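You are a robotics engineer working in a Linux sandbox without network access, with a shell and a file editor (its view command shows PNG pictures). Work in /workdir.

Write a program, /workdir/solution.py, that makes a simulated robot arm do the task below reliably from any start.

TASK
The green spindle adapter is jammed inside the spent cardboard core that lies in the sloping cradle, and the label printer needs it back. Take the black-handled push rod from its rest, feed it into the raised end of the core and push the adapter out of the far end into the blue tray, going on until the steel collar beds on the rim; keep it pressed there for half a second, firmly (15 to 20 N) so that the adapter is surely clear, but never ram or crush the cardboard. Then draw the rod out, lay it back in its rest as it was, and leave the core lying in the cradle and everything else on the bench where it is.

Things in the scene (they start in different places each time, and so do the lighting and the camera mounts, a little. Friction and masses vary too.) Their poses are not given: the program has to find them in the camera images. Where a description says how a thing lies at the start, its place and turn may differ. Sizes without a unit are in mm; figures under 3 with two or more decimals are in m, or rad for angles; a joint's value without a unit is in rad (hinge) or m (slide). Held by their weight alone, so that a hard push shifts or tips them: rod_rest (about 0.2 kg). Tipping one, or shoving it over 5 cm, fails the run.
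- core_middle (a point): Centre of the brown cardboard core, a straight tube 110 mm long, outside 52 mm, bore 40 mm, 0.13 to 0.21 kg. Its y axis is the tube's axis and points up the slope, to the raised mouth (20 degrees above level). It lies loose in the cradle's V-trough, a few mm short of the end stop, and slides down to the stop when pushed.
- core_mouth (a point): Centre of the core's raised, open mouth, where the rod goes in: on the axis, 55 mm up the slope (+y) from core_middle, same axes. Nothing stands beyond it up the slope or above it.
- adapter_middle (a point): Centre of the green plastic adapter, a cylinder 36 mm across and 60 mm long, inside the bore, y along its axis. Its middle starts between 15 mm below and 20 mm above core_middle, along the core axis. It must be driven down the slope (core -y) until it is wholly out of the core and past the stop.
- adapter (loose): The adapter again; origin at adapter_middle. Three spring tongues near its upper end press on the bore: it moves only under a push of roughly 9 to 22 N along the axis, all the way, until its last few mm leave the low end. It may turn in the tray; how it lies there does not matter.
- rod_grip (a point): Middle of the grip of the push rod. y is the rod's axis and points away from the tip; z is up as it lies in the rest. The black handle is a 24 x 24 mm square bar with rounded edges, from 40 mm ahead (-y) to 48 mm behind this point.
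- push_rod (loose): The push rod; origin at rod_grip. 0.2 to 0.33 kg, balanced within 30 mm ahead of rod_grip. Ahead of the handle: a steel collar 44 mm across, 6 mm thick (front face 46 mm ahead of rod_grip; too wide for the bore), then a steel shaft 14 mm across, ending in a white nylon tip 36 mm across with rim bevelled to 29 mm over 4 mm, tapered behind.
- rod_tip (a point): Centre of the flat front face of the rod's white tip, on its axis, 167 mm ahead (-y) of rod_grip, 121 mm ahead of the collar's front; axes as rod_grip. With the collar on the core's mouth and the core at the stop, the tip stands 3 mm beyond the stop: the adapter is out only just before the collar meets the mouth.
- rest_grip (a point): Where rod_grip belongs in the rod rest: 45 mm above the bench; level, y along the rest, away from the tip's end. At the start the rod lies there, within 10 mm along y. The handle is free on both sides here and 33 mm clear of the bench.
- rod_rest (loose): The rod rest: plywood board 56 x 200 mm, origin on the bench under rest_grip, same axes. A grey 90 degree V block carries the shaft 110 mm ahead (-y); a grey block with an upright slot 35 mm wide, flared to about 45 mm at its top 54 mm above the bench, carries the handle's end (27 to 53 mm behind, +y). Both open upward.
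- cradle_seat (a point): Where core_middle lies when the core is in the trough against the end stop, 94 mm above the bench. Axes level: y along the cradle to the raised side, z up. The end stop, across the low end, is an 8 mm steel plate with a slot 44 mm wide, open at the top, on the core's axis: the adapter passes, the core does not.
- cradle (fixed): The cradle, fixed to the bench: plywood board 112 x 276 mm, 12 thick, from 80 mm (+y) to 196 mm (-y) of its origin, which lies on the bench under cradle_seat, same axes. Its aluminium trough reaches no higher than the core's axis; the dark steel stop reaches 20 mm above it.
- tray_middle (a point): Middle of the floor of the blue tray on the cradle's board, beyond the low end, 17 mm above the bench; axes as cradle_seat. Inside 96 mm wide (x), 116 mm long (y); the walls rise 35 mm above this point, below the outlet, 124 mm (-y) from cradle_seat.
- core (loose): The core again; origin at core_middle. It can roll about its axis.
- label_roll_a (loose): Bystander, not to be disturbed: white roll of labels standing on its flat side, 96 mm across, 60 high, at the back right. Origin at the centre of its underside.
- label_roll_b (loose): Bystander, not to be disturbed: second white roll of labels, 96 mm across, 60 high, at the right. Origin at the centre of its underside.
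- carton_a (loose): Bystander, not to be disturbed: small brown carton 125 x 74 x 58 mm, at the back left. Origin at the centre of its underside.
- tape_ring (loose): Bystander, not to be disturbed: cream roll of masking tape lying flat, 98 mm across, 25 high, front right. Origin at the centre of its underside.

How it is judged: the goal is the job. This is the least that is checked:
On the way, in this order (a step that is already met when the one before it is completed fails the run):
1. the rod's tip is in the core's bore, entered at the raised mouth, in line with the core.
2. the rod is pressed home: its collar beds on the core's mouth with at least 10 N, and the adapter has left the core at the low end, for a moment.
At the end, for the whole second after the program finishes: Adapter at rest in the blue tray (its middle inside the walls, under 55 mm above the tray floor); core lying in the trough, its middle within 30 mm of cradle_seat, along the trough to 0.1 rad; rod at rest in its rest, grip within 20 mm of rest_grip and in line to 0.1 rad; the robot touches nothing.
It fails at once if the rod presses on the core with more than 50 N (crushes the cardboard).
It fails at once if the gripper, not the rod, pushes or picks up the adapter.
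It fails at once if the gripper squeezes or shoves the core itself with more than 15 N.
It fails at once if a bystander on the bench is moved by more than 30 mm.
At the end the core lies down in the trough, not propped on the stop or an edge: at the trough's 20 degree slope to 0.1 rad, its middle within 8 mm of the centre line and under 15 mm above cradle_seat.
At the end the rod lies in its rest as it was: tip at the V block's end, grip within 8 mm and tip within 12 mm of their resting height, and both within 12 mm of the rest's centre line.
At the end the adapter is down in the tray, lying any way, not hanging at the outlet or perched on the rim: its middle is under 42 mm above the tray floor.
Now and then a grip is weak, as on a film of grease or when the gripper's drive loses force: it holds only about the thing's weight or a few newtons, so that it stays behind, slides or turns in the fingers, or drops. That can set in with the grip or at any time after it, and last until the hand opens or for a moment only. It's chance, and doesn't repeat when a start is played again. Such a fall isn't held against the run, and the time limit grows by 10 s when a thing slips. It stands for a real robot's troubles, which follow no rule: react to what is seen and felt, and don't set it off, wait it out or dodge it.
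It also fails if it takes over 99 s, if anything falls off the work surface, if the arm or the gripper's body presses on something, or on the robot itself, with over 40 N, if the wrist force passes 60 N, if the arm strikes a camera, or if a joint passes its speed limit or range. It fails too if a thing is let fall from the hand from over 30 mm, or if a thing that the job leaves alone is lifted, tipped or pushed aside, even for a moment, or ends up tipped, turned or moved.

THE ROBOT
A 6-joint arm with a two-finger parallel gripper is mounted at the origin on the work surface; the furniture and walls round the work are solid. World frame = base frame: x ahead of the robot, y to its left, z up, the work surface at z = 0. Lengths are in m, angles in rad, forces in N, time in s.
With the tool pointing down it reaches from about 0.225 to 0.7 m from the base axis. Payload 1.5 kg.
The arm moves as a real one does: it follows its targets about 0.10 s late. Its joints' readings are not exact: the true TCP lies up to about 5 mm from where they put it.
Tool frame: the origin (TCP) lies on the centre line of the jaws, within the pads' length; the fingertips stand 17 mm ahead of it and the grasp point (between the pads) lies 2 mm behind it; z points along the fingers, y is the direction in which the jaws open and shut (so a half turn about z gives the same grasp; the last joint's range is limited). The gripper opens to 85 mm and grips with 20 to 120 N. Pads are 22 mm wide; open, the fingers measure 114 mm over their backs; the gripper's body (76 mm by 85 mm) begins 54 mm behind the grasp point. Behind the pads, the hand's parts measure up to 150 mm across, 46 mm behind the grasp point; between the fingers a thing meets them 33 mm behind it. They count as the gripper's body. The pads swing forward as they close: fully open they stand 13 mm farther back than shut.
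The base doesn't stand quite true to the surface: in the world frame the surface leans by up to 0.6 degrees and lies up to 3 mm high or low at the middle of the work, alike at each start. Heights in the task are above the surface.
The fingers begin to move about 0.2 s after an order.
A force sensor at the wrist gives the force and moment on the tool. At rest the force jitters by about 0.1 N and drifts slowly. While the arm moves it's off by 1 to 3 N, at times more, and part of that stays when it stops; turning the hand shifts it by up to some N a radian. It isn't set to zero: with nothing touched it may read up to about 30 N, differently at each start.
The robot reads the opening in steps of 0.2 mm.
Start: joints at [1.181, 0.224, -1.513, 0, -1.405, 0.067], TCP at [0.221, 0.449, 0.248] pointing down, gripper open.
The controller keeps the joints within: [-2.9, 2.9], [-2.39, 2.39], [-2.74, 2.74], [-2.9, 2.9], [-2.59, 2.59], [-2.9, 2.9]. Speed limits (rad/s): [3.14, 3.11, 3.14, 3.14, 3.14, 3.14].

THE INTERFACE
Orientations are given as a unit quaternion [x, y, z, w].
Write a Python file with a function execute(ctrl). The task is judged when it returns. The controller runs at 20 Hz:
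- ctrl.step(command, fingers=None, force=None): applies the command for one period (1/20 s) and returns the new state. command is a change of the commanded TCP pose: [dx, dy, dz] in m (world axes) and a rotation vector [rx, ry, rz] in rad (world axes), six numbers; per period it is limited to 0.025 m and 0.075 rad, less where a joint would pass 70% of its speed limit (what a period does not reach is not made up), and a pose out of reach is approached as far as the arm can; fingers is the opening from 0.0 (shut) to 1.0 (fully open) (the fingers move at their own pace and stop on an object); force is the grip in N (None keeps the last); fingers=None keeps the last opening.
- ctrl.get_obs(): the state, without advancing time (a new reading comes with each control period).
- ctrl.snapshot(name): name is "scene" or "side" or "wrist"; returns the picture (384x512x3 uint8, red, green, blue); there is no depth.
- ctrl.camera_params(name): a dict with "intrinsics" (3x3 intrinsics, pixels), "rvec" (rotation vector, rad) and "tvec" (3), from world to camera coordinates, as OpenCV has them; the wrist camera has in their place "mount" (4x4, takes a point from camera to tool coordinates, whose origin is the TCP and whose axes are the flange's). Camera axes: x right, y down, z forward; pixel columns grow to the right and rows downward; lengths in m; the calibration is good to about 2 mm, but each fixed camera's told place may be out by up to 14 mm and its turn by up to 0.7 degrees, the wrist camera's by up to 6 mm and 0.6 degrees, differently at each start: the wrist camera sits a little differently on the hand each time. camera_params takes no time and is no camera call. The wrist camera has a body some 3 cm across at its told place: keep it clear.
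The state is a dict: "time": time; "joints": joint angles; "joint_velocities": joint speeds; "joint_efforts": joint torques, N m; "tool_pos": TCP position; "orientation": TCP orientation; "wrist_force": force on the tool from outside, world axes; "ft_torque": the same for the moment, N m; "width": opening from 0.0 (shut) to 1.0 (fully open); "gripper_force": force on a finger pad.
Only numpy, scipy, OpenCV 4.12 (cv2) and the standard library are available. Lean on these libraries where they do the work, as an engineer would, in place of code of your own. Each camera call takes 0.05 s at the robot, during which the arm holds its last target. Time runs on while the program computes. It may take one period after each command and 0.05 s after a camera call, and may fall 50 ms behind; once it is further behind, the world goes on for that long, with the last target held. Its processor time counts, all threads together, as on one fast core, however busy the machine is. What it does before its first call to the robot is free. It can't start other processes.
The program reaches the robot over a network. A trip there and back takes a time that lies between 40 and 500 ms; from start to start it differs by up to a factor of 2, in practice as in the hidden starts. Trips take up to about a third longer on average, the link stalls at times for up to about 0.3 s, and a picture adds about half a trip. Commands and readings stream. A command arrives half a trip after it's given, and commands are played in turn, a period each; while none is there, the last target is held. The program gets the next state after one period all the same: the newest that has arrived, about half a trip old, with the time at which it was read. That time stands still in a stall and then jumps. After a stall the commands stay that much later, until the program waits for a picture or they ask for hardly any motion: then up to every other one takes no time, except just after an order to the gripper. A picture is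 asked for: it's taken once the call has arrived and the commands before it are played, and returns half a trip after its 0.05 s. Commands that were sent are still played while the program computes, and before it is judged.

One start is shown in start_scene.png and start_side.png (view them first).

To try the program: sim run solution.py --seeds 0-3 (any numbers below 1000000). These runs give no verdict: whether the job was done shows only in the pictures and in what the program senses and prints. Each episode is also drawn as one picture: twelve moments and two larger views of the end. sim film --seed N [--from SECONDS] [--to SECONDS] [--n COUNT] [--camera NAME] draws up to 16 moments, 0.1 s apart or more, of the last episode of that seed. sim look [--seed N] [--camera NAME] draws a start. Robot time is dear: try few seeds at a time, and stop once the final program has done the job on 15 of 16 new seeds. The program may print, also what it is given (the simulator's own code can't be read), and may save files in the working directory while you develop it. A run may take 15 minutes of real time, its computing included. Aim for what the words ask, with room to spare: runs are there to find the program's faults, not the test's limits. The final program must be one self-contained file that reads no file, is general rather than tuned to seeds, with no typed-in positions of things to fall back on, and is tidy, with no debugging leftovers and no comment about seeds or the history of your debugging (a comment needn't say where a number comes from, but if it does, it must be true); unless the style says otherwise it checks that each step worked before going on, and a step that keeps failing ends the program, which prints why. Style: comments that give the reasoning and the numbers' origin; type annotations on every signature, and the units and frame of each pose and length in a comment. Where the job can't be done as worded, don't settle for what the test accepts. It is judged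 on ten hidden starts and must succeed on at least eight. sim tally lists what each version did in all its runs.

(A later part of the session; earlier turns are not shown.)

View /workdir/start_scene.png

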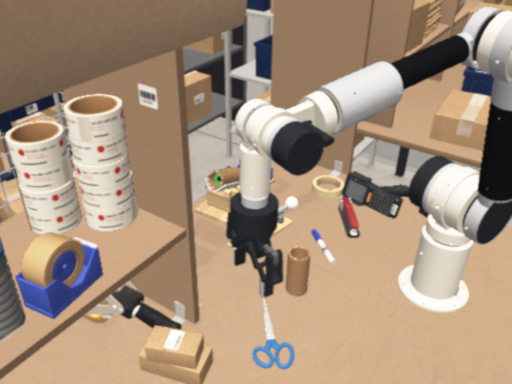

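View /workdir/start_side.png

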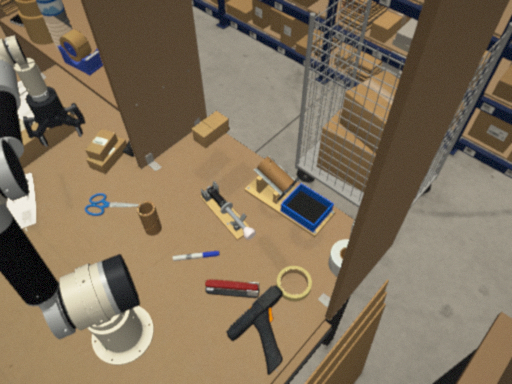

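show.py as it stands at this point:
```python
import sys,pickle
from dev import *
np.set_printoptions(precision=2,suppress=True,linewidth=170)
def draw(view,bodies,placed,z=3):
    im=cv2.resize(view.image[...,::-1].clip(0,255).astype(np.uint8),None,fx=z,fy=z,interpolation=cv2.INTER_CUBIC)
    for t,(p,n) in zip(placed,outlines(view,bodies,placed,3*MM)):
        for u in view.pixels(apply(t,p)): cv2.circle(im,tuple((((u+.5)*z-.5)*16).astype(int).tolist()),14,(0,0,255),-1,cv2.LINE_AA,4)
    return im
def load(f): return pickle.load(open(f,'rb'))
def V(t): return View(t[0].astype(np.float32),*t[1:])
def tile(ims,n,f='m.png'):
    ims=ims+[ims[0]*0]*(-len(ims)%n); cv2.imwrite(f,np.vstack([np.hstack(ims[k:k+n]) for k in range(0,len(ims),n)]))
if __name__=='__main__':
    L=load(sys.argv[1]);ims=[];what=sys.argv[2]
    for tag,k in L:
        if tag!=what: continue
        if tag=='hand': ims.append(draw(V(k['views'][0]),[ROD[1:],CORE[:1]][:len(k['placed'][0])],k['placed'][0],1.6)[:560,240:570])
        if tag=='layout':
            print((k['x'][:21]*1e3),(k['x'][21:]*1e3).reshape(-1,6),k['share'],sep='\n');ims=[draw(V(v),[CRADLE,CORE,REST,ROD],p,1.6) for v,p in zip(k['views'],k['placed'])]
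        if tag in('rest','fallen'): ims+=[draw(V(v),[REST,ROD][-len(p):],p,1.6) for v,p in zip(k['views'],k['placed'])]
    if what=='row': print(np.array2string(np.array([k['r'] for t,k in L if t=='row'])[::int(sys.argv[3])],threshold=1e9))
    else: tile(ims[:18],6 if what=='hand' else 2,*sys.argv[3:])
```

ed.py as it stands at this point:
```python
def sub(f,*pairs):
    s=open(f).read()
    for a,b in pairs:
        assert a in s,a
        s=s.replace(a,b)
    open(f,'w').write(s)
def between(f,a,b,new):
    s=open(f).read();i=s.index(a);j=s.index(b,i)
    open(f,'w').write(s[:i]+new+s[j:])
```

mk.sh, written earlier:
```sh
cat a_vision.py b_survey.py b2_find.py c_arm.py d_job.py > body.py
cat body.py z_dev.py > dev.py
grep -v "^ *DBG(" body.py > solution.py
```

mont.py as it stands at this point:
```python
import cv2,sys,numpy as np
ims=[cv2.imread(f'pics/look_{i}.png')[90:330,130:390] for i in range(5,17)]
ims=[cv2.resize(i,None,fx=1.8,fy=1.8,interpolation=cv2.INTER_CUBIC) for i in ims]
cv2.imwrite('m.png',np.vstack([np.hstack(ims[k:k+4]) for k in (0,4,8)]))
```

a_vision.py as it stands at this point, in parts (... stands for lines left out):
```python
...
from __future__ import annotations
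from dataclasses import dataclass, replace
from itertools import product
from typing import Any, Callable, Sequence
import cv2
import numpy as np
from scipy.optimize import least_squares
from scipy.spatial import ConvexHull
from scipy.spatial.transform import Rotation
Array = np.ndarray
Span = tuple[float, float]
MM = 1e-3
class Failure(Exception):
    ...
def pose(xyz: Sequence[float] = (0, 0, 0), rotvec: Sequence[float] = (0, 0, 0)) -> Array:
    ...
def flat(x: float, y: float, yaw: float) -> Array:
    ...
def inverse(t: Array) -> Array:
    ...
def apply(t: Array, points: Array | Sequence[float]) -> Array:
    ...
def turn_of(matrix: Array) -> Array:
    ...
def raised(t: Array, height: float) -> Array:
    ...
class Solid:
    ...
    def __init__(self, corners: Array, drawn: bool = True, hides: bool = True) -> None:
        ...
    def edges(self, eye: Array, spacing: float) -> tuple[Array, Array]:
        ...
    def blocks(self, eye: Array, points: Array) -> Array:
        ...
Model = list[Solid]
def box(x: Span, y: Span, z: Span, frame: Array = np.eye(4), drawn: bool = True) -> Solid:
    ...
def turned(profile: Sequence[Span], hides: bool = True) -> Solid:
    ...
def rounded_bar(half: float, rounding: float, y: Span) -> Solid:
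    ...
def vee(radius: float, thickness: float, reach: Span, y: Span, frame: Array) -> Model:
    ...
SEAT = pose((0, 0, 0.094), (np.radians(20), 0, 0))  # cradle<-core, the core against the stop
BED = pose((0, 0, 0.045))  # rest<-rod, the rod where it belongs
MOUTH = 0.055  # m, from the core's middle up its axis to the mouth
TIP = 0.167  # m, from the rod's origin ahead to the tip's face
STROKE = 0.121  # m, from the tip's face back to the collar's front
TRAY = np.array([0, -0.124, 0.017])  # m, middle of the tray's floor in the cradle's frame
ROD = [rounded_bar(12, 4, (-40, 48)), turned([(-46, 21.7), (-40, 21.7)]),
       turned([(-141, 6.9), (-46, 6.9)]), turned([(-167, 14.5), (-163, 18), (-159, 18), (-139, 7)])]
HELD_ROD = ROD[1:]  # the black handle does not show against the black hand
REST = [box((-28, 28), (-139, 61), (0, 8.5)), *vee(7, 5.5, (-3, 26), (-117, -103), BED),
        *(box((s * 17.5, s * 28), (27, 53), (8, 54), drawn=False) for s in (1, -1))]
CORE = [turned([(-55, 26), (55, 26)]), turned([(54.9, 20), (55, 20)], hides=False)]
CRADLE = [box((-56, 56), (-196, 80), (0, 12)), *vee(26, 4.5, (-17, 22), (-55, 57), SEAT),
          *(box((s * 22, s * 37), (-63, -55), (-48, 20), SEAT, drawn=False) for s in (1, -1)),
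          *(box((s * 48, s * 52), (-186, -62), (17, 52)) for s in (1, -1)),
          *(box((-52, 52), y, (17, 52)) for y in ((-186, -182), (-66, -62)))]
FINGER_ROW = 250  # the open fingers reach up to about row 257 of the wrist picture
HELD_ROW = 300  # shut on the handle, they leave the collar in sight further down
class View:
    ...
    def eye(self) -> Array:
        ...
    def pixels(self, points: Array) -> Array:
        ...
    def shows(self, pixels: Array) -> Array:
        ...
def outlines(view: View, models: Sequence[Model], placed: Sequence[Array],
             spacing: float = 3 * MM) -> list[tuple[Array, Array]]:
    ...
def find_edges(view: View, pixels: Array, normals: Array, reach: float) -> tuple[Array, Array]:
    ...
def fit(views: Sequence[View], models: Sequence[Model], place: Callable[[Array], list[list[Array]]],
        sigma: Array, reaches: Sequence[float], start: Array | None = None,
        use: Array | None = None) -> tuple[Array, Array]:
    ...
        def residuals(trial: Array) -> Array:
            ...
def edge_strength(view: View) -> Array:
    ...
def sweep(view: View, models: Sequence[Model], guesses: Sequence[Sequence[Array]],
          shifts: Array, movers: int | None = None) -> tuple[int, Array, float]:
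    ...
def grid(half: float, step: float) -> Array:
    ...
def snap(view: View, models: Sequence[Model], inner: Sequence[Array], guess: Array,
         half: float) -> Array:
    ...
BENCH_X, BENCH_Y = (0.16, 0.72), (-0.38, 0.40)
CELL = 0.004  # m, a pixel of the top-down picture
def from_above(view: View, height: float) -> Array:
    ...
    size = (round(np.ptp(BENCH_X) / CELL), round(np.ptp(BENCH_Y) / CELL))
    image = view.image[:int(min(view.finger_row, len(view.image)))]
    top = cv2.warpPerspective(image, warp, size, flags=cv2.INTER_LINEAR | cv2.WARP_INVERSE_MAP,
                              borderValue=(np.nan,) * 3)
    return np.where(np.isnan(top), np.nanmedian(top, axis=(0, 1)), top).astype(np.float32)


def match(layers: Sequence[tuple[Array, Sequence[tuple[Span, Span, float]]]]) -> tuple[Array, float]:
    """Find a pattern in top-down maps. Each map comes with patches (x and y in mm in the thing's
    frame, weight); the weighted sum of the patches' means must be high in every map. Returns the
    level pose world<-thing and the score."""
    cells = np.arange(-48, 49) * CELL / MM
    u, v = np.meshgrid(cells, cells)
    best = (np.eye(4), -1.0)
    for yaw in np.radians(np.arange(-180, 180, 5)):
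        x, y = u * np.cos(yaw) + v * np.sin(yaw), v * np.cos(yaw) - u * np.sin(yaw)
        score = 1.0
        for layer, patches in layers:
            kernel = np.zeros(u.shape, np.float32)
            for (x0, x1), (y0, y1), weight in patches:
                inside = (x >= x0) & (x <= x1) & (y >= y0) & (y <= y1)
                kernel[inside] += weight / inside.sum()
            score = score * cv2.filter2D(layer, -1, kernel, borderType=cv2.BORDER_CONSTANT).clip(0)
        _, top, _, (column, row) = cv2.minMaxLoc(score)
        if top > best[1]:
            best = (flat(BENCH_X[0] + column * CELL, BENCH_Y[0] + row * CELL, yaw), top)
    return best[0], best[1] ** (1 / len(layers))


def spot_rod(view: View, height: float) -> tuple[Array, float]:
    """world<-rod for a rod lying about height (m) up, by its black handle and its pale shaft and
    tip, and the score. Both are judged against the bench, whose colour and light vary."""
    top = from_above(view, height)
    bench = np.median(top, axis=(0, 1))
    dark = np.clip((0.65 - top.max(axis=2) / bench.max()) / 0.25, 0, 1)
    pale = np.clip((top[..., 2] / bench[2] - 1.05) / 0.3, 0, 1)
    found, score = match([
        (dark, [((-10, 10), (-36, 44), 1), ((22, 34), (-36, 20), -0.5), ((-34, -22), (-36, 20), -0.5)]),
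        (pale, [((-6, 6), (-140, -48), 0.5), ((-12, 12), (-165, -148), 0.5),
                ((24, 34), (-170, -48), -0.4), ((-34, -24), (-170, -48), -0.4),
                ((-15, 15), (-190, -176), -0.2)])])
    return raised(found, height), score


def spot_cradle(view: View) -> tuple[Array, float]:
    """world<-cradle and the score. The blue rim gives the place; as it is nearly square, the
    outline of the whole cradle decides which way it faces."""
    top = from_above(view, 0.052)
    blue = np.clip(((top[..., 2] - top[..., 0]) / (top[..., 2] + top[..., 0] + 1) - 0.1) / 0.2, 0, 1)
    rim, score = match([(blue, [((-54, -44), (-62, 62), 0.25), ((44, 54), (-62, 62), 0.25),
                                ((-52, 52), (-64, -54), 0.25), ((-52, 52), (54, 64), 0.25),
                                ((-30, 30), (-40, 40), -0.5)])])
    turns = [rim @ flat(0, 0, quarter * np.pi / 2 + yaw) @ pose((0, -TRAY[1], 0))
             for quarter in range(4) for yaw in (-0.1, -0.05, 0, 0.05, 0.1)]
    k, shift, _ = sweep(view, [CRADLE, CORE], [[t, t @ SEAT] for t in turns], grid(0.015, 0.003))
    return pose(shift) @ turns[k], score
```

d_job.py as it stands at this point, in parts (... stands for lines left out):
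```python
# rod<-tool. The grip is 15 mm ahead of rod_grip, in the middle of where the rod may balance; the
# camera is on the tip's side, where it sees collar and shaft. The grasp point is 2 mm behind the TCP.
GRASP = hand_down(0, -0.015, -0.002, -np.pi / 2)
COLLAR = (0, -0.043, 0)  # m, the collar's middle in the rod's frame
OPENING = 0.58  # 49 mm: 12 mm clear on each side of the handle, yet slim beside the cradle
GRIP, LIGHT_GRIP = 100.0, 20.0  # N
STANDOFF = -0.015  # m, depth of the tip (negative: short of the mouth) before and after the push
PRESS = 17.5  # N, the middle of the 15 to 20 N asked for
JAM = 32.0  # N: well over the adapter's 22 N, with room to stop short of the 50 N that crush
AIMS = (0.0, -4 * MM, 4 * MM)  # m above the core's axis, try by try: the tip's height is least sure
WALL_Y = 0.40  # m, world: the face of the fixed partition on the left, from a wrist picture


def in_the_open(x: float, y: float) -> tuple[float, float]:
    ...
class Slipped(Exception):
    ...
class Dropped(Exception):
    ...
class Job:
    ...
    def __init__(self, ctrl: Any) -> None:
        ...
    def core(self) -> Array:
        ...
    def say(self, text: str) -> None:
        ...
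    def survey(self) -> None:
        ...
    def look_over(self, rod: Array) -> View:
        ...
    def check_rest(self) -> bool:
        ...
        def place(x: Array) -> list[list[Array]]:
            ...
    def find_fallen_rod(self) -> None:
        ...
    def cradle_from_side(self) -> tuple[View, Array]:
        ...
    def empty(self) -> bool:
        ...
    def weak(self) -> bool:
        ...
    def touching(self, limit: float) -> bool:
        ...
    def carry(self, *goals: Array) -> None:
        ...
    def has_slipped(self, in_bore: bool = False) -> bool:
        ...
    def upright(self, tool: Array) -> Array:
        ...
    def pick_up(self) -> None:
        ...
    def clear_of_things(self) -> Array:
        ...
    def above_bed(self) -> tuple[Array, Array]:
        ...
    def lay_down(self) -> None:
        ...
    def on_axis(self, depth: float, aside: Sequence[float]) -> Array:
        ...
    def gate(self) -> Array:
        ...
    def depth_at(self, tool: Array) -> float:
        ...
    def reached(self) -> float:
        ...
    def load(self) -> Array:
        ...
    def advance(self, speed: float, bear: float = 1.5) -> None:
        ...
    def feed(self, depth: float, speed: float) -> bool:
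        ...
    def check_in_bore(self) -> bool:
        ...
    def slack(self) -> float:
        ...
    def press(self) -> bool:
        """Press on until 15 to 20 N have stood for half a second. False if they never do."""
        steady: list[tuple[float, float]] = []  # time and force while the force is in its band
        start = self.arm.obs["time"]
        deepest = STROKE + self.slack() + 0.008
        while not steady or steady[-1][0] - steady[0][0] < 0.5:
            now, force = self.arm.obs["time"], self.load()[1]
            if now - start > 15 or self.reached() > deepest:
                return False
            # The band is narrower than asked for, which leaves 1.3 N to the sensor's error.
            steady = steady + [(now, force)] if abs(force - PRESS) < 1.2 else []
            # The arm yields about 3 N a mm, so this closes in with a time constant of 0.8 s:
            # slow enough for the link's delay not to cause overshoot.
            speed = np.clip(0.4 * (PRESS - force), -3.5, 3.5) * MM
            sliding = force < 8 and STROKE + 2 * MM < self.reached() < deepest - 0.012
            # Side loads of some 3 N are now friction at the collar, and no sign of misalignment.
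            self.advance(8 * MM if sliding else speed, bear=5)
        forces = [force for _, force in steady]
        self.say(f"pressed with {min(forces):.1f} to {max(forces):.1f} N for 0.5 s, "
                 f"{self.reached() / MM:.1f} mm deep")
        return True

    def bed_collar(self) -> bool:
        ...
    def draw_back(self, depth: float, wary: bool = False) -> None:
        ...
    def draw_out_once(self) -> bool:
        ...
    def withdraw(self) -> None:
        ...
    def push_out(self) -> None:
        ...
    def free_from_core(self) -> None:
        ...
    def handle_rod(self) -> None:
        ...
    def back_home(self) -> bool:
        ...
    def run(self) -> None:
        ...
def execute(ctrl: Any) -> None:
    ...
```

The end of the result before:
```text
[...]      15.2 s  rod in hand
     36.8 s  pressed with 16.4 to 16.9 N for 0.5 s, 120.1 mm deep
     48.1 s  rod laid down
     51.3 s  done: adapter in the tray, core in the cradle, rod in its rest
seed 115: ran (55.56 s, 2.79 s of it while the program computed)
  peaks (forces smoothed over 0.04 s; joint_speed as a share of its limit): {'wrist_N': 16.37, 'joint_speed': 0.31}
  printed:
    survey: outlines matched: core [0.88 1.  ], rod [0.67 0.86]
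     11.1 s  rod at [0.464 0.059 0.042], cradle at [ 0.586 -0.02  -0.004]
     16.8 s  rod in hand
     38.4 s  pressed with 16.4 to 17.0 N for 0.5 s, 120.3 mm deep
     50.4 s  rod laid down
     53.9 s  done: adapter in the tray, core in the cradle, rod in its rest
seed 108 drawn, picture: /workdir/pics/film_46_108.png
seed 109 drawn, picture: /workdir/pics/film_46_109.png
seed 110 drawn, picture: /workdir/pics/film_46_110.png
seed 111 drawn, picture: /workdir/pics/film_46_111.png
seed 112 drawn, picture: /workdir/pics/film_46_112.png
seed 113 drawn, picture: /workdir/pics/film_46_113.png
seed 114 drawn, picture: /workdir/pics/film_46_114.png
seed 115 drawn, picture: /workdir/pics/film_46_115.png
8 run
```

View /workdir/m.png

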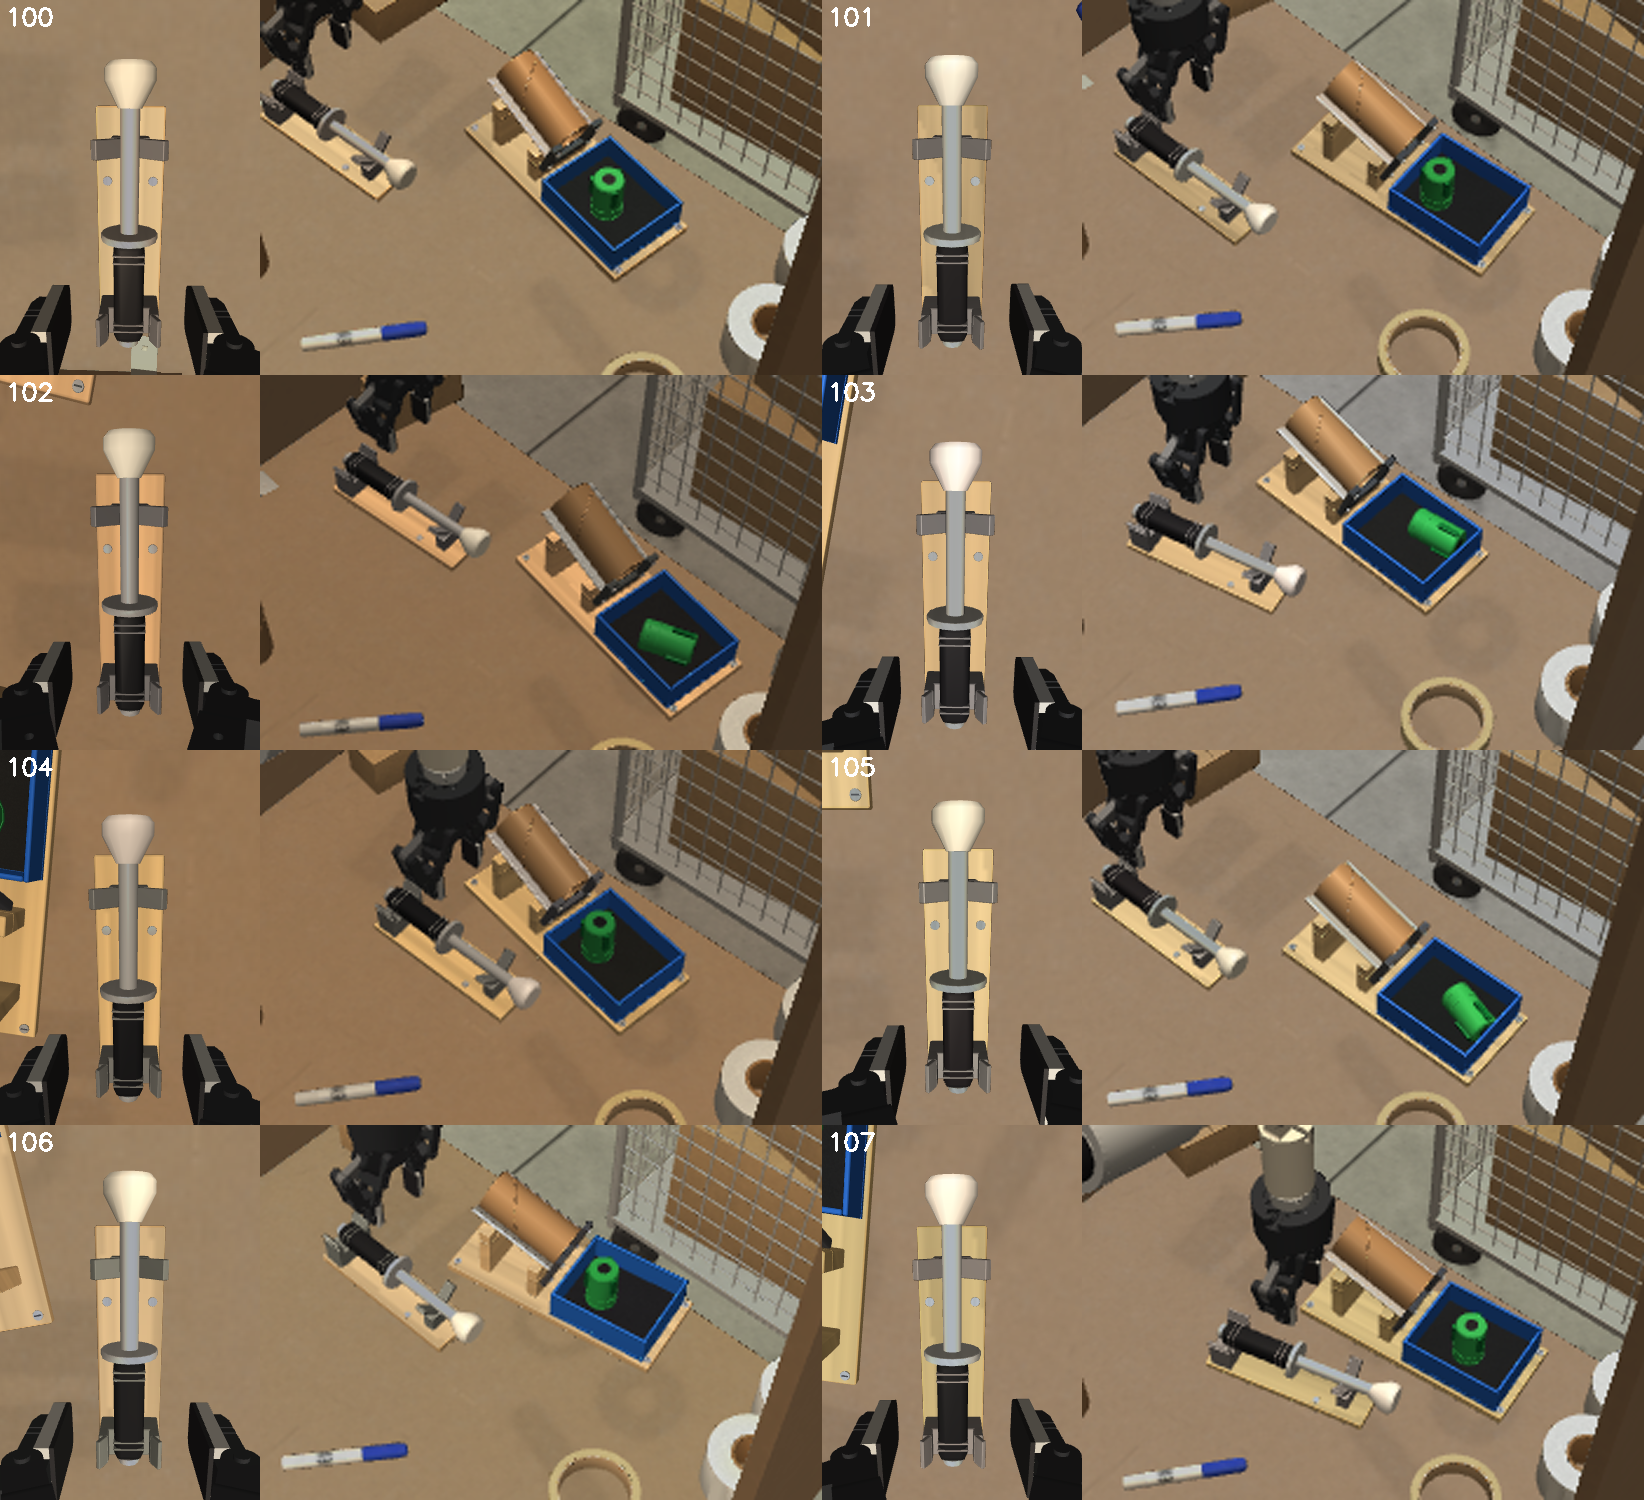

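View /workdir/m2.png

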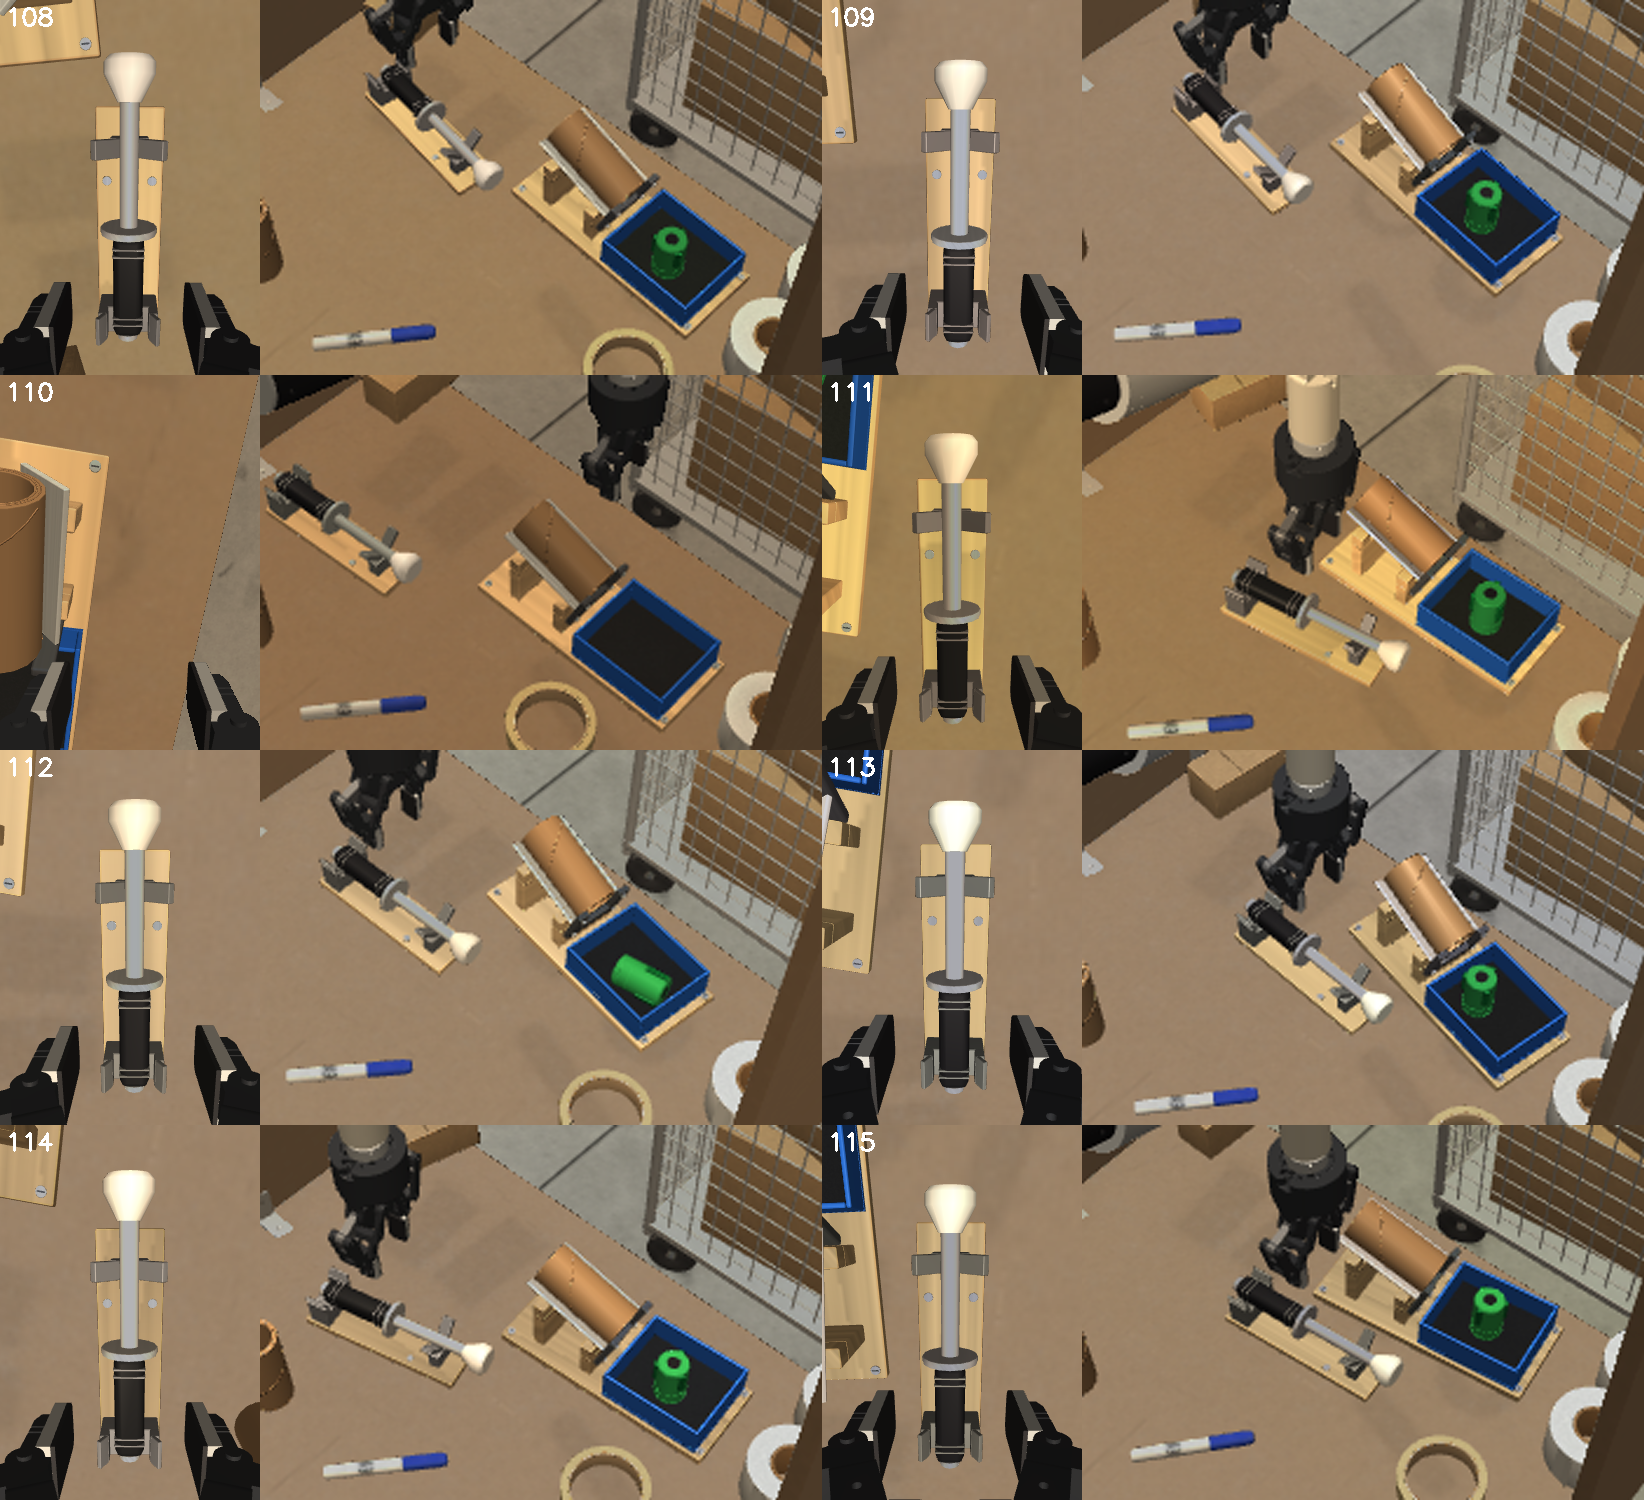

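```bash
cd /workdir; mkdir -p looks; for s in 110 $(seq 200 262); do f=$(sim look --seed $s --camera side | sed 's/picture: //'); cp $f looks/$s.png; done; cat > t10.py <<'E'
from show import *
import glob,time
p=pickle.load(open('d/p0.pkl','rb'))['side'][0];out=[]
for f in sorted(glob.glob('looks/*.png'))+[f'pics/look_{i}.png' for i in range(5,17)]:
    v=View(cv2.imread(f)[...,::-1].astype(np.float32),p['intrinsics'],np.eye(4),inverse(pose(p['tvec'],p['rvec'])))
    r,s=spot_rod(v,.045);c,s2=spot_cradle(v)
    e=sweep(v,[ROD,REST],[[r@flat(0,0,a),r@flat(0,0,a)@inverse(BED)] for a in (-.05,0,.05)],grid(.01,.002))[2]
    print(f,r[:2,3],turn_of(r)[2].round(2),round(s,2),'edge',round(e,2),'|',c[:2,3],turn_of(c)[2].round(2),round(s2,2),'BAD' if abs(turn_of(r)[2])>.45 or abs(turn_of(c)[2])>.35 else '')
E
OMP_NUM_THREADS=1 python3 t10.py
```

```text
looks/110.png [0.41 0.22] 0.09 0.74 edge 0.31 | [ 0.52 -0.07] -0.04 0.9 
looks/200.png [0.42 0.19] 0.0 0.66 edge 0.31 | [ 0.56 -0.07] -0.12 0.9 
looks/201.png [0.42 0.02] 0.09 0.73 edge 0.3 | [ 0.55 -0.07] 0.01 0.73 
looks/202.png [0.47 0.13] -0.09 0.78 edge 0.32 | [0.61 0.  ] 0.04 0.95 
looks/203.png [0.48 0.15] -0.17 0.78 edge 0.3 | [0.59 0.05] -0.09 0.94 
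looks/204.png [0.42 0.12] -0.09 0.72 edge 0.31 | [0.56 0.03] -0.12 0.97 
looks/205.png [0.4  0.11] 0.26 0.79 edge 0.35 | [0.57 0.04] -0.17 0.97 
looks/206.png [0.42 0.03] 0.09 0.83 edge 0.31 | [ 0.6  -0.05] -0.09 0.95 
looks/207.png [0.47 0.1 ] -0.17 0.8 edge 0.29 | [ 0.6  -0.03] -0.04 0.9 
looks/208.png [0.42 0.16] 0.17 0.86 edge 0.31 | [0.55 0.11] 0.04 0.89 
looks/209.png [0.49 0.14] 0.09 0.72 edge 0.31 | [ 0.61 -0.07] -0.09 0.89 
looks/210.png [0.44 0.03] -0.09 0.74 edge 0.3 | [ 0.59 -0.02] -0.17 0.81 
looks/211.png [0.41 0.1 ] 0.17 0.89 edge 0.33 | [ 0.58 -0.05] 0.17 0.88 
looks/212.png [0.44 0.15] 0.17 0.76 edge 0.28 | [ 0.57 -0.06] -0.21 0.74 
looks/213.png [0.42 0.16] 0.26 0.84 edge 0.29 | [0.56 0.03] -0.04 0.88 
looks/214.png [0.4  0.03] 0.17 0.67 edge 0.31 | [ 0.55 -0.04] 0.19 0.81 
looks/215.png [0.43 0.14] -0.09 0.7 edge 0.31 | [ 0.57 -0.05] 0.01 0.77 
looks/216.png [0.4 0.2] 0.17 0.81 edge 0.32 | [0.6  0.08] -0.04 0.96 
looks/217.png [0.44 0.16] 0.17 0.83 edge 0.32 | [0.59 0.05] -0.04 0.94 
looks/218.png [0.45 0.12] 0.0 0.69 edge 0.3 | [ 0.57 -0.06] 0.09 0.89 
looks/219.png [0.44 0.22] 0.09 0.73 edge 0.31 | [ 0.57 -0.05] -0.12 0.93 
looks/220.png [0.41 0.22] 0.09 0.8 edge 0.31 | [ 0.61 -0.08] -0.04 0.91 
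looks/221.png [0.39 0.18] 0.0 0.81 edge 0.27 | [ 0.56 -0.07] 0.09 0.81 
looks/222.png [0.41 0.15] 0.09 0.78 edge 0.33 | [0.54 0.08] 0.17 0.95 
looks/223.png [0.38 0.23] 0.26 0.89 edge 0.29 | [ 0.57 -0.05] 0.01 0.89 
looks/224.png [0.44 0.16] -0.09 0.65 edge 0.29 | [ 0.53 -0.04] -0.12 0.93 
looks/225.png [0.42 0.07] 0.0 0.82 edge 0.32 | [ 0.55 -0.03] -0.09 0.92 
looks/226.png [0.46 0.14] 0.0 0.77 edge 0.31 | [ 0.58 -0.02] 0.09 0.89 
looks/227.png [0.42 0.2 ] -0.09 0.72 edge 0.3 | [0.52 0.01] -0.14 0.87 
looks/228.png [0.37 0.12] 0.09 0.83 edge 0.31 | [ 0.55 -0.04] 0.09 0.79 
looks/229.png [0.47 0.04] -0.26 0.84 edge 0.3 | [ 0.58 -0.07] -0.12 0.9 
looks/230.png [0.4  0.13] -0.17 0.66 edge 0.25 | [ 0.54 -0.06] 0.17 0.86 
looks/231.png [0.48 0.08] 0.0 0.74 edge 0.28 | [0.61 0.01] -0.09 0.94 
looks/232.png [0.39 0.01] 0.09 0.8 edge 0.31 | [ 0.58 -0.09] -0.04 0.91 
looks/233.png [0.5 0.2] 0.09 0.87 edge 0.32 | [ 0.59 -0.06] -0.04 0.92 
looks/234.png [0.44 0.1 ] -0.17 0.7 edge 0.3 | [0.59 0.01] -0.04 0.92 
looks/235.png [0.43 0.12] 0.09 0.74 edge 0.29 | [ 0.56 -0.04] 0.14 0.84 
looks/236.png [0.48 0.17] -0.09 0.79 edge 0.31 | [0.6  0.04] 0.09 0.94 
looks/237.png [0.44 0.16] 0.17 0.89 edge 0.34 | [0.58 0.03] -0.12 0.95 
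looks/238.png [0.47 0.21] 0.09 0.82 edge 0.32 | [ 0.6  -0.03] 0.04 0.92 
looks/239.png [0.43 0.22] -0.09 0.75 edge 0.29 | [ 0.56 -0.08] 0.04 0.86 
looks/240.png [0.48 0.24] -0.09 0.7 edge 0.31 | [ 0.52 -0.04] -0.04 0.87 
looks/241.png [0.49 0.14] 0.0 0.77 edge 0.32 | [ 0.6  -0.04] -0.17 0.95 
looks/242.png [0.41 0.1 ] -0.17 0.75 edge 0.27 | [0.57 0.  ] -0.17 0.91 
looks/243.png [0.49 0.17] 0.0 0.7 edge 0.33 | [ 0.59 -0.05] -0.16 0.95 
looks/244.png [0.44 0.22] -0.09 0.75 edge 0.3 | [0.57 0.05] 0.09 0.89 
looks/245.png [0.47 0.22] 0.0 0.75 edge 0.3 | [ 0.57 -0.  ] -0.17 0.95 
looks/246.png [0.42 0.02] -0.09 0.83 edge 0.33 | [ 0.59 -0.05] -0.04 0.85 
looks/247.png [0.42 0.22] -0.17 0.84 edge 0.33 | [0.6  0.05] 0.04 0.96 
looks/248.png [0.4  0.21] -0.09 0.64 edge 0.31 | [ 0.54 -0.04] 0.14 0.86 
looks/249.png [0.46 0.1 ] -0.09 0.72 edge 0.31 | [ 0.55 -0.08] -0.21 0.95 
looks/250.png [0.47 0.19] 0.17 0.82 edge 0.33 | [ 0.57 -0.06] 0.14 0.82 
looks/251.png [ 0.39 -0.02] -0.26 0.72 edge 0.29 | [ 0.58 -0.09] -0.04 0.91 
looks/252.png [0.4  0.16] 0.26 0.76 edge 0.33 | [0.59 0.06] -0.21 0.93 
looks/253.png [0.44 0.23] 0.17 0.72 edge 0.34 | [0.58 0.02] 0.09 0.93 
looks/254.png [0.4  0.15] 0.09 0.8 edge 0.33 | [ 0.57 -0.04] -0.09 0.79 
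looks/255.png [0.45 0.16] 0.09 0.81 edge 0.32 | [ 0.59 -0.07] 0.09 0.89 
looks/256.png [0.48 0.17] -0.09 0.72 edge 0.3 | [ 0.57 -0.01] -0.21 0.92 
looks/257.png [0.42 0.08] 0.0 0.76 edge 0.31 | [ 0.56 -0.03] 0.14 0.77 
looks/258.png [0.47 0.19] -0.09 0.79 edge 0.31 | [ 0.56 -0.03] -0.21 0.96 
looks/259.png [0.4  0.18] 0.0 0.77 edge 0.28 | [0.54 0.02] 0.17 0.79 
looks/260.png [0.49 0.23] 0.0 0.78 edge 0.32 | [ 0.6  -0.05] -0.04 0.96 
looks/261.png [0.46 0.2 ] 0.26 0.84 edge 0.3 | [ 0.56 -0.05] 0.09 0.84 
looks/262.png [0.45 0.02] 0.17 0.88 edge 0.32 | [ 0.57 -0.02] 0.09 0.85 
pics/look_5.png [0.43 0.21] 0.09 0.81 edge 0.31 | [ 0.57 -0.  ] 0.01 0.93 
pics/look_6.png [0.41 0.13] 0.09 0.7 edge 0.29 | [0.54 0.04] 0.14 0.84 
pics/look_7.png [0.46 0.2 ] 0.17 0.86 edge 0.32 | [ 0.51 -0.06] -0.04 0.88 
pics/look_8.png [0.39 0.2 ] -0.09 0.7 edge 0.32 | [0.51 0.03] -0.17 0.93 
pics/look_9.png [0.44 0.  ] -0.26 0.75 edge 0.33 | [ 0.59 -0.06] -0.17 0.96 
pics/look_10.png [0.42 0.23] -0.26 0.71 edge 0.3 | [0.56 0.02] 0.14 0.88 
pics/look_11.png [0.48 0.17] -0.09 0.75 edge 0.31 | [ 0.57 -0.07] 0.09 0.88 
pics/look_12.png [0.4  0.21] 0.17 0.79 edge 0.3 | [0.54 0.05] 0.09 0.73 
pics/look_13.png [0.45 0.05] 0.09 0.74 edge 0.31 | [ 0.57 -0.05] 0.09 0.84 
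pics/look_14.png [0.46 0.22] 0.17 0.82 edge 0.29 | [ 0.59 -0.05] -0.17 0.89 
pics/look_15.png [0.44 0.02] -0.09 0.76 edge 0.28 | [ 0.56 -0.08] -0.26 0.92 
pics/look_16.png [0.4  0.17] 0.0 0.7 edge 0.31 | [ 0.52 -0.02] -0.17 0.93
```

```bash
cd /workdir; cat > p2.py <<'E'
import pickle
def execute(ctrl):
    pickle.dump((ctrl.camera_params('side'),ctrl.snapshot('side')),open('d/s110.pkl','wb'))
E
sim run p2.py --seeds 110; cat > t11.py <<'E'
from show import *
p,im=load('d/s110.pkl')
v=View(im.astype(np.float32),p['intrinsics'],np.eye(4),inverse(pose(p['tvec'],p['rvec'])))
r,s=spot_rod(v,.045);c,s2=spot_cradle(v);print(r[:2,3],turn_of(r),s,c[:2,3],s2)
print(sweep(v,[ROD,REST],[[r@flat(0,0,a),r@flat(0,0,a)@inverse(BED)] for a in (-.05,0,.05)],grid(.01,.002))[2])
top=from_above(v,.045);bench=np.median(top,axis=(0,1));print(bench)
dark = np.clip((0.65 - top.max(axis=2) / bench.max()) / 0.25, 0, 1);pale = np.clip((top[..., 2] / bench[2] - 1.05) / 0.3, 0, 1)
a=np.hstack([top[...,::-1],np.dstack([dark*255]*3),np.dstack([pale*255]*3)])[::-1].astype(np.uint8)
cv2.imwrite('m.png',np.hstack([draw(v,[ROD],[v.eye@r],2),cv2.resize(a,(1000,768))]))
E
python3 t11.py
```

View /workdir/m.png

```text
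seed 110: ran (1.6 s)
  peaks (forces smoothed over 0.04 s; joint_speed as a share of its limit): {'wrist_N': 0.02, 'joint_speed': 0.0}
1 run
[ 0.7  -0.06] [-0.   -0.   -3.14] 0.7784396933176695 [ 0.55 -0.05] 0.9441606402397156
0.04711547554822275
[183.49 144.46 102.  ]
```

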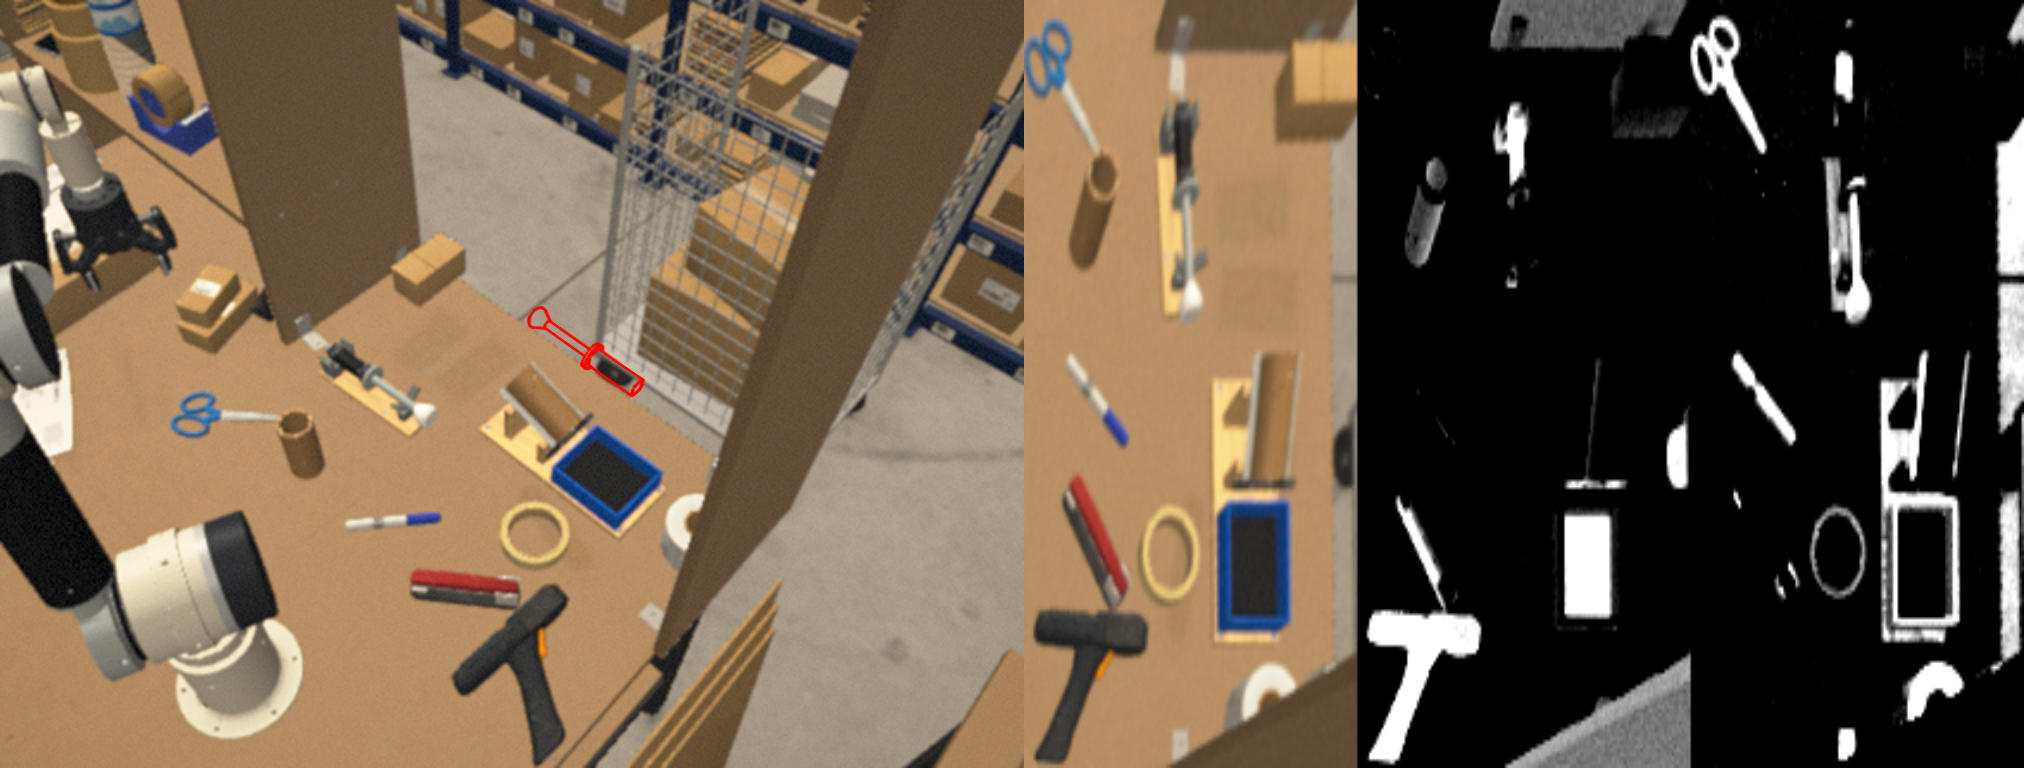

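```bash
cd /workdir; python3 - <<'E'
from ed import *
f='a_vision.py'
between(f,"def match(","def spot_rod(",'''def match(layers: Sequence[tuple[Array, Sequence[tuple[Span, Span, float]]]],
          count: int) -> list[tuple[Array, float]]:
    """Find a pattern in top-down maps. Each map comes with patches (x and y in mm in the thing's
    frame, weight); the weighted sum of the patches' means must be high in every map. Returns the
    count best distinct level poses world<-thing, each with its score."""
    cells = np.arange(-48, 49) * CELL / MM
    u, v = np.meshgrid(cells, cells)
    yaws = np.radians(np.arange(-180, 180, 5))
    scores = np.ones((len(yaws), *layers[0][0].shape), np.float32)
    for score, yaw in zip(scores, yaws):
        x, y = u * np.cos(yaw) + v * np.sin(yaw), v * np.cos(yaw) - u * np.sin(yaw)
        for layer, patches in layers:
            kernel = np.zeros(u.shape, np.float32)
            for (x0, x1), (y0, y1), weight in patches:
                inside = (x >= x0) & (x <= x1) & (y >= y0) & (y <= y1)
                kernel[inside] += weight / inside.sum()
            # The border is continued, or the strip of floor beyond the bench would look like a bar.
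            score *= cv2.filter2D(layer, -1, kernel, borderType=cv2.BORDER_REPLICATE).clip(0)
    found = []
    for _ in range(count):
        k, row, column = np.unravel_index(scores.argmax(), scores.shape)
        found.append((flat(BENCH_X[0] + column * CELL, BENCH_Y[0] + row * CELL, yaws[k]),
                      float(scores[k, row, column]) ** (1 / len(layers))))
        alike = np.cos(yaws - yaws[k]) > 0.5
        scores[alike, max(row - 12, 0):row + 13, max(column - 12, 0):column + 13] = 0
    return found


''')
sub(f,("    found, score = match([\n","    found = match([\n"),
('''-0.2)])])
    return raised(found, height), score''','''-0.2)])], count=4)

    def merit(candidate: tuple[Array, float]) -> float:
        """Other black things lie beside pale ones too; only the rod also has the rod's outline."""
        turns = [[raised(candidate[0], height) @ flat(0, 0, yaw)] for yaw in (-0.05, 0, 0.05)]
        return candidate[1] * sweep(view, [ROD], turns, grid(0.01, 2 * MM))[2]

    rod, score = max(found, key=merit)
    return raised(rod, height), score'''),
('''    rim, score = match([(blue, [((-54, -44), (-62, 62), 0.25), ((44, 54), (-62, 62), 0.25),
                                ((-52, 52), (-64, -54), 0.25), ((-52, 52), (54, 64), 0.25),
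                                ((-30, 30), (-40, 40), -0.5)])])''','''    [(rim, score)] = match([(blue, [((-54, -44), (-62, 62), 0.25), ((44, 54), (-62, 62), 0.25),
                                    ((-52, 52), (-64, -54), 0.25), ((-52, 52), (54, 64), 0.25),
                                    ((-30, 30), (-40, 40), -0.5)])], count=1)'''))
sub('d_job.py',("PRESS = 17.5  # N, the middle of the 15 to 20 N asked for","PRESS = 17.8  # N, just over the middle of the 15 to 20 N asked for, as it is neared from below"),
("which leaves 1.3 N to the sensor's error","which leaves 1 N or more to the sensor's error"))
E
sh mk.sh; OMP_NUM_THREADS=1 python3 t10.py | grep -c BAD; cat > t12.py <<'E'
from show import *
import glob,dev,time
S=[load('d/s110.pkl')]
for f in glob.glob('d/r3*.pkl'):
    k=[k for t,k in load(f) if t=='snap'][0];S.append((k['p'],k['im']))
m=dev.match
def spy(l,count):
    r=m(l,count);spy.r=r;return r
dev.match=spy
def test(v):
    t=time.process_time();r,s=dev.spot_rod(v,.045);t=time.process_time()-t
    M=sorted([c[1]*sweep(v,[ROD],[[raised(c[0],.045)@flat(0,0,y)] for y in(-.05,0,.05)],grid(.01,.002))[2] for c in spy.r])[::-1]
    return r,s,M,t
for p,im in S:
    r,s,M,t=test(View(im.astype(np.float32),p['intrinsics'],np.eye(4),inverse(pose(p['tvec'],p['rvec']))));print(r[:2,3],turn_of(r)[2].round(2),round(s,2),np.array(M),round(t,2))
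# start pictures under other starts' calibrations
w=[]
for i,f in enumerate(sorted(glob.glob('looks/*.png'))*2):
    p=S[i%len(S)][0];v=View(cv2.imread(f)[...,::-1].astype(np.float32),p['intrinsics'],np.eye(4),inverse(pose(p['tvec'],p['rvec'])))
    r,s,M,t=test(v);c,_=dev.spot_cradle(v);w.append((M[1]/M[0],abs(turn_of(r)[2]),r[0,3],abs(turn_of(c)[2])))
print('worst runner-up ratio, yaw, x, cradle yaw',np.max(w,0))
for f in glob.glob('d/r3*.pkl'):
    for t,k in load(f):
        if t=='fallen': v=V(k['views'][0]);print('fallen',(inverse(v.eye)@k['placed'][0][0])[:3,3],dev.spot_rod(v,.04)[0][:3,3])
E
OMP_NUM_THREADS=1 python3 t12.py
```

```text
0
[0.43 0.25] 0.09 0.75 [0.25 0.09 0.06 0.05] 0.35
[0.42 0.17] 0.17 0.85 [0.29 0.11 0.11 0.07] 0.34
[0.45 0.06] -0.17 0.79 [0.29 0.08 0.05 0.05] 0.33
[0.5  0.21] 0.0 0.8 [0.28 0.1  0.09 0.02] 0.35
[0.48 0.08] -0.09 0.75 [0.25 0.08 0.06 0.03] 0.34
[0.46 0.24] 0.26 0.85 [0.3  0.06 0.04 0.04] 0.36
[0.42 0.21] 0.0 0.76 [0.28 0.07 0.06 0.05] 0.35
[0.46 0.1 ] 0.0 0.81 [0.29 0.06 0.04 0.02] 0.35
[0.46 0.2 ] 0.09 0.72 [0.26 0.1  0.05 0.04] 0.33
[0.45 0.28] 0.26 0.8 [0.28 0.07 0.04 0.04] 0.34
[0.43 0.21] 0.09 0.81 [0.26 0.06 0.03 0.03] 0.35
[0.44 0.28] -0.26 0.73 [0.25 0.06 0.06 0.04] 0.34
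[0.41 0.22] -0.09 0.71 [0.25 0.06 0.06 0.05] 0.35
worst runner-up ratio, yaw, x, cradle yaw [0.53 0.35 0.56 0.26]
fallen [0.55 0.25 0.01] [0.54 0.25 0.04]
fallen [0.61 0.14 0.02] [0.62 0.15 0.04]
fallen [0.54 0.17 0.03] [0.55 0.17 0.04]
fallen [0.55 0.2  0.02] [ 0.62 -0.05  0.04]
```

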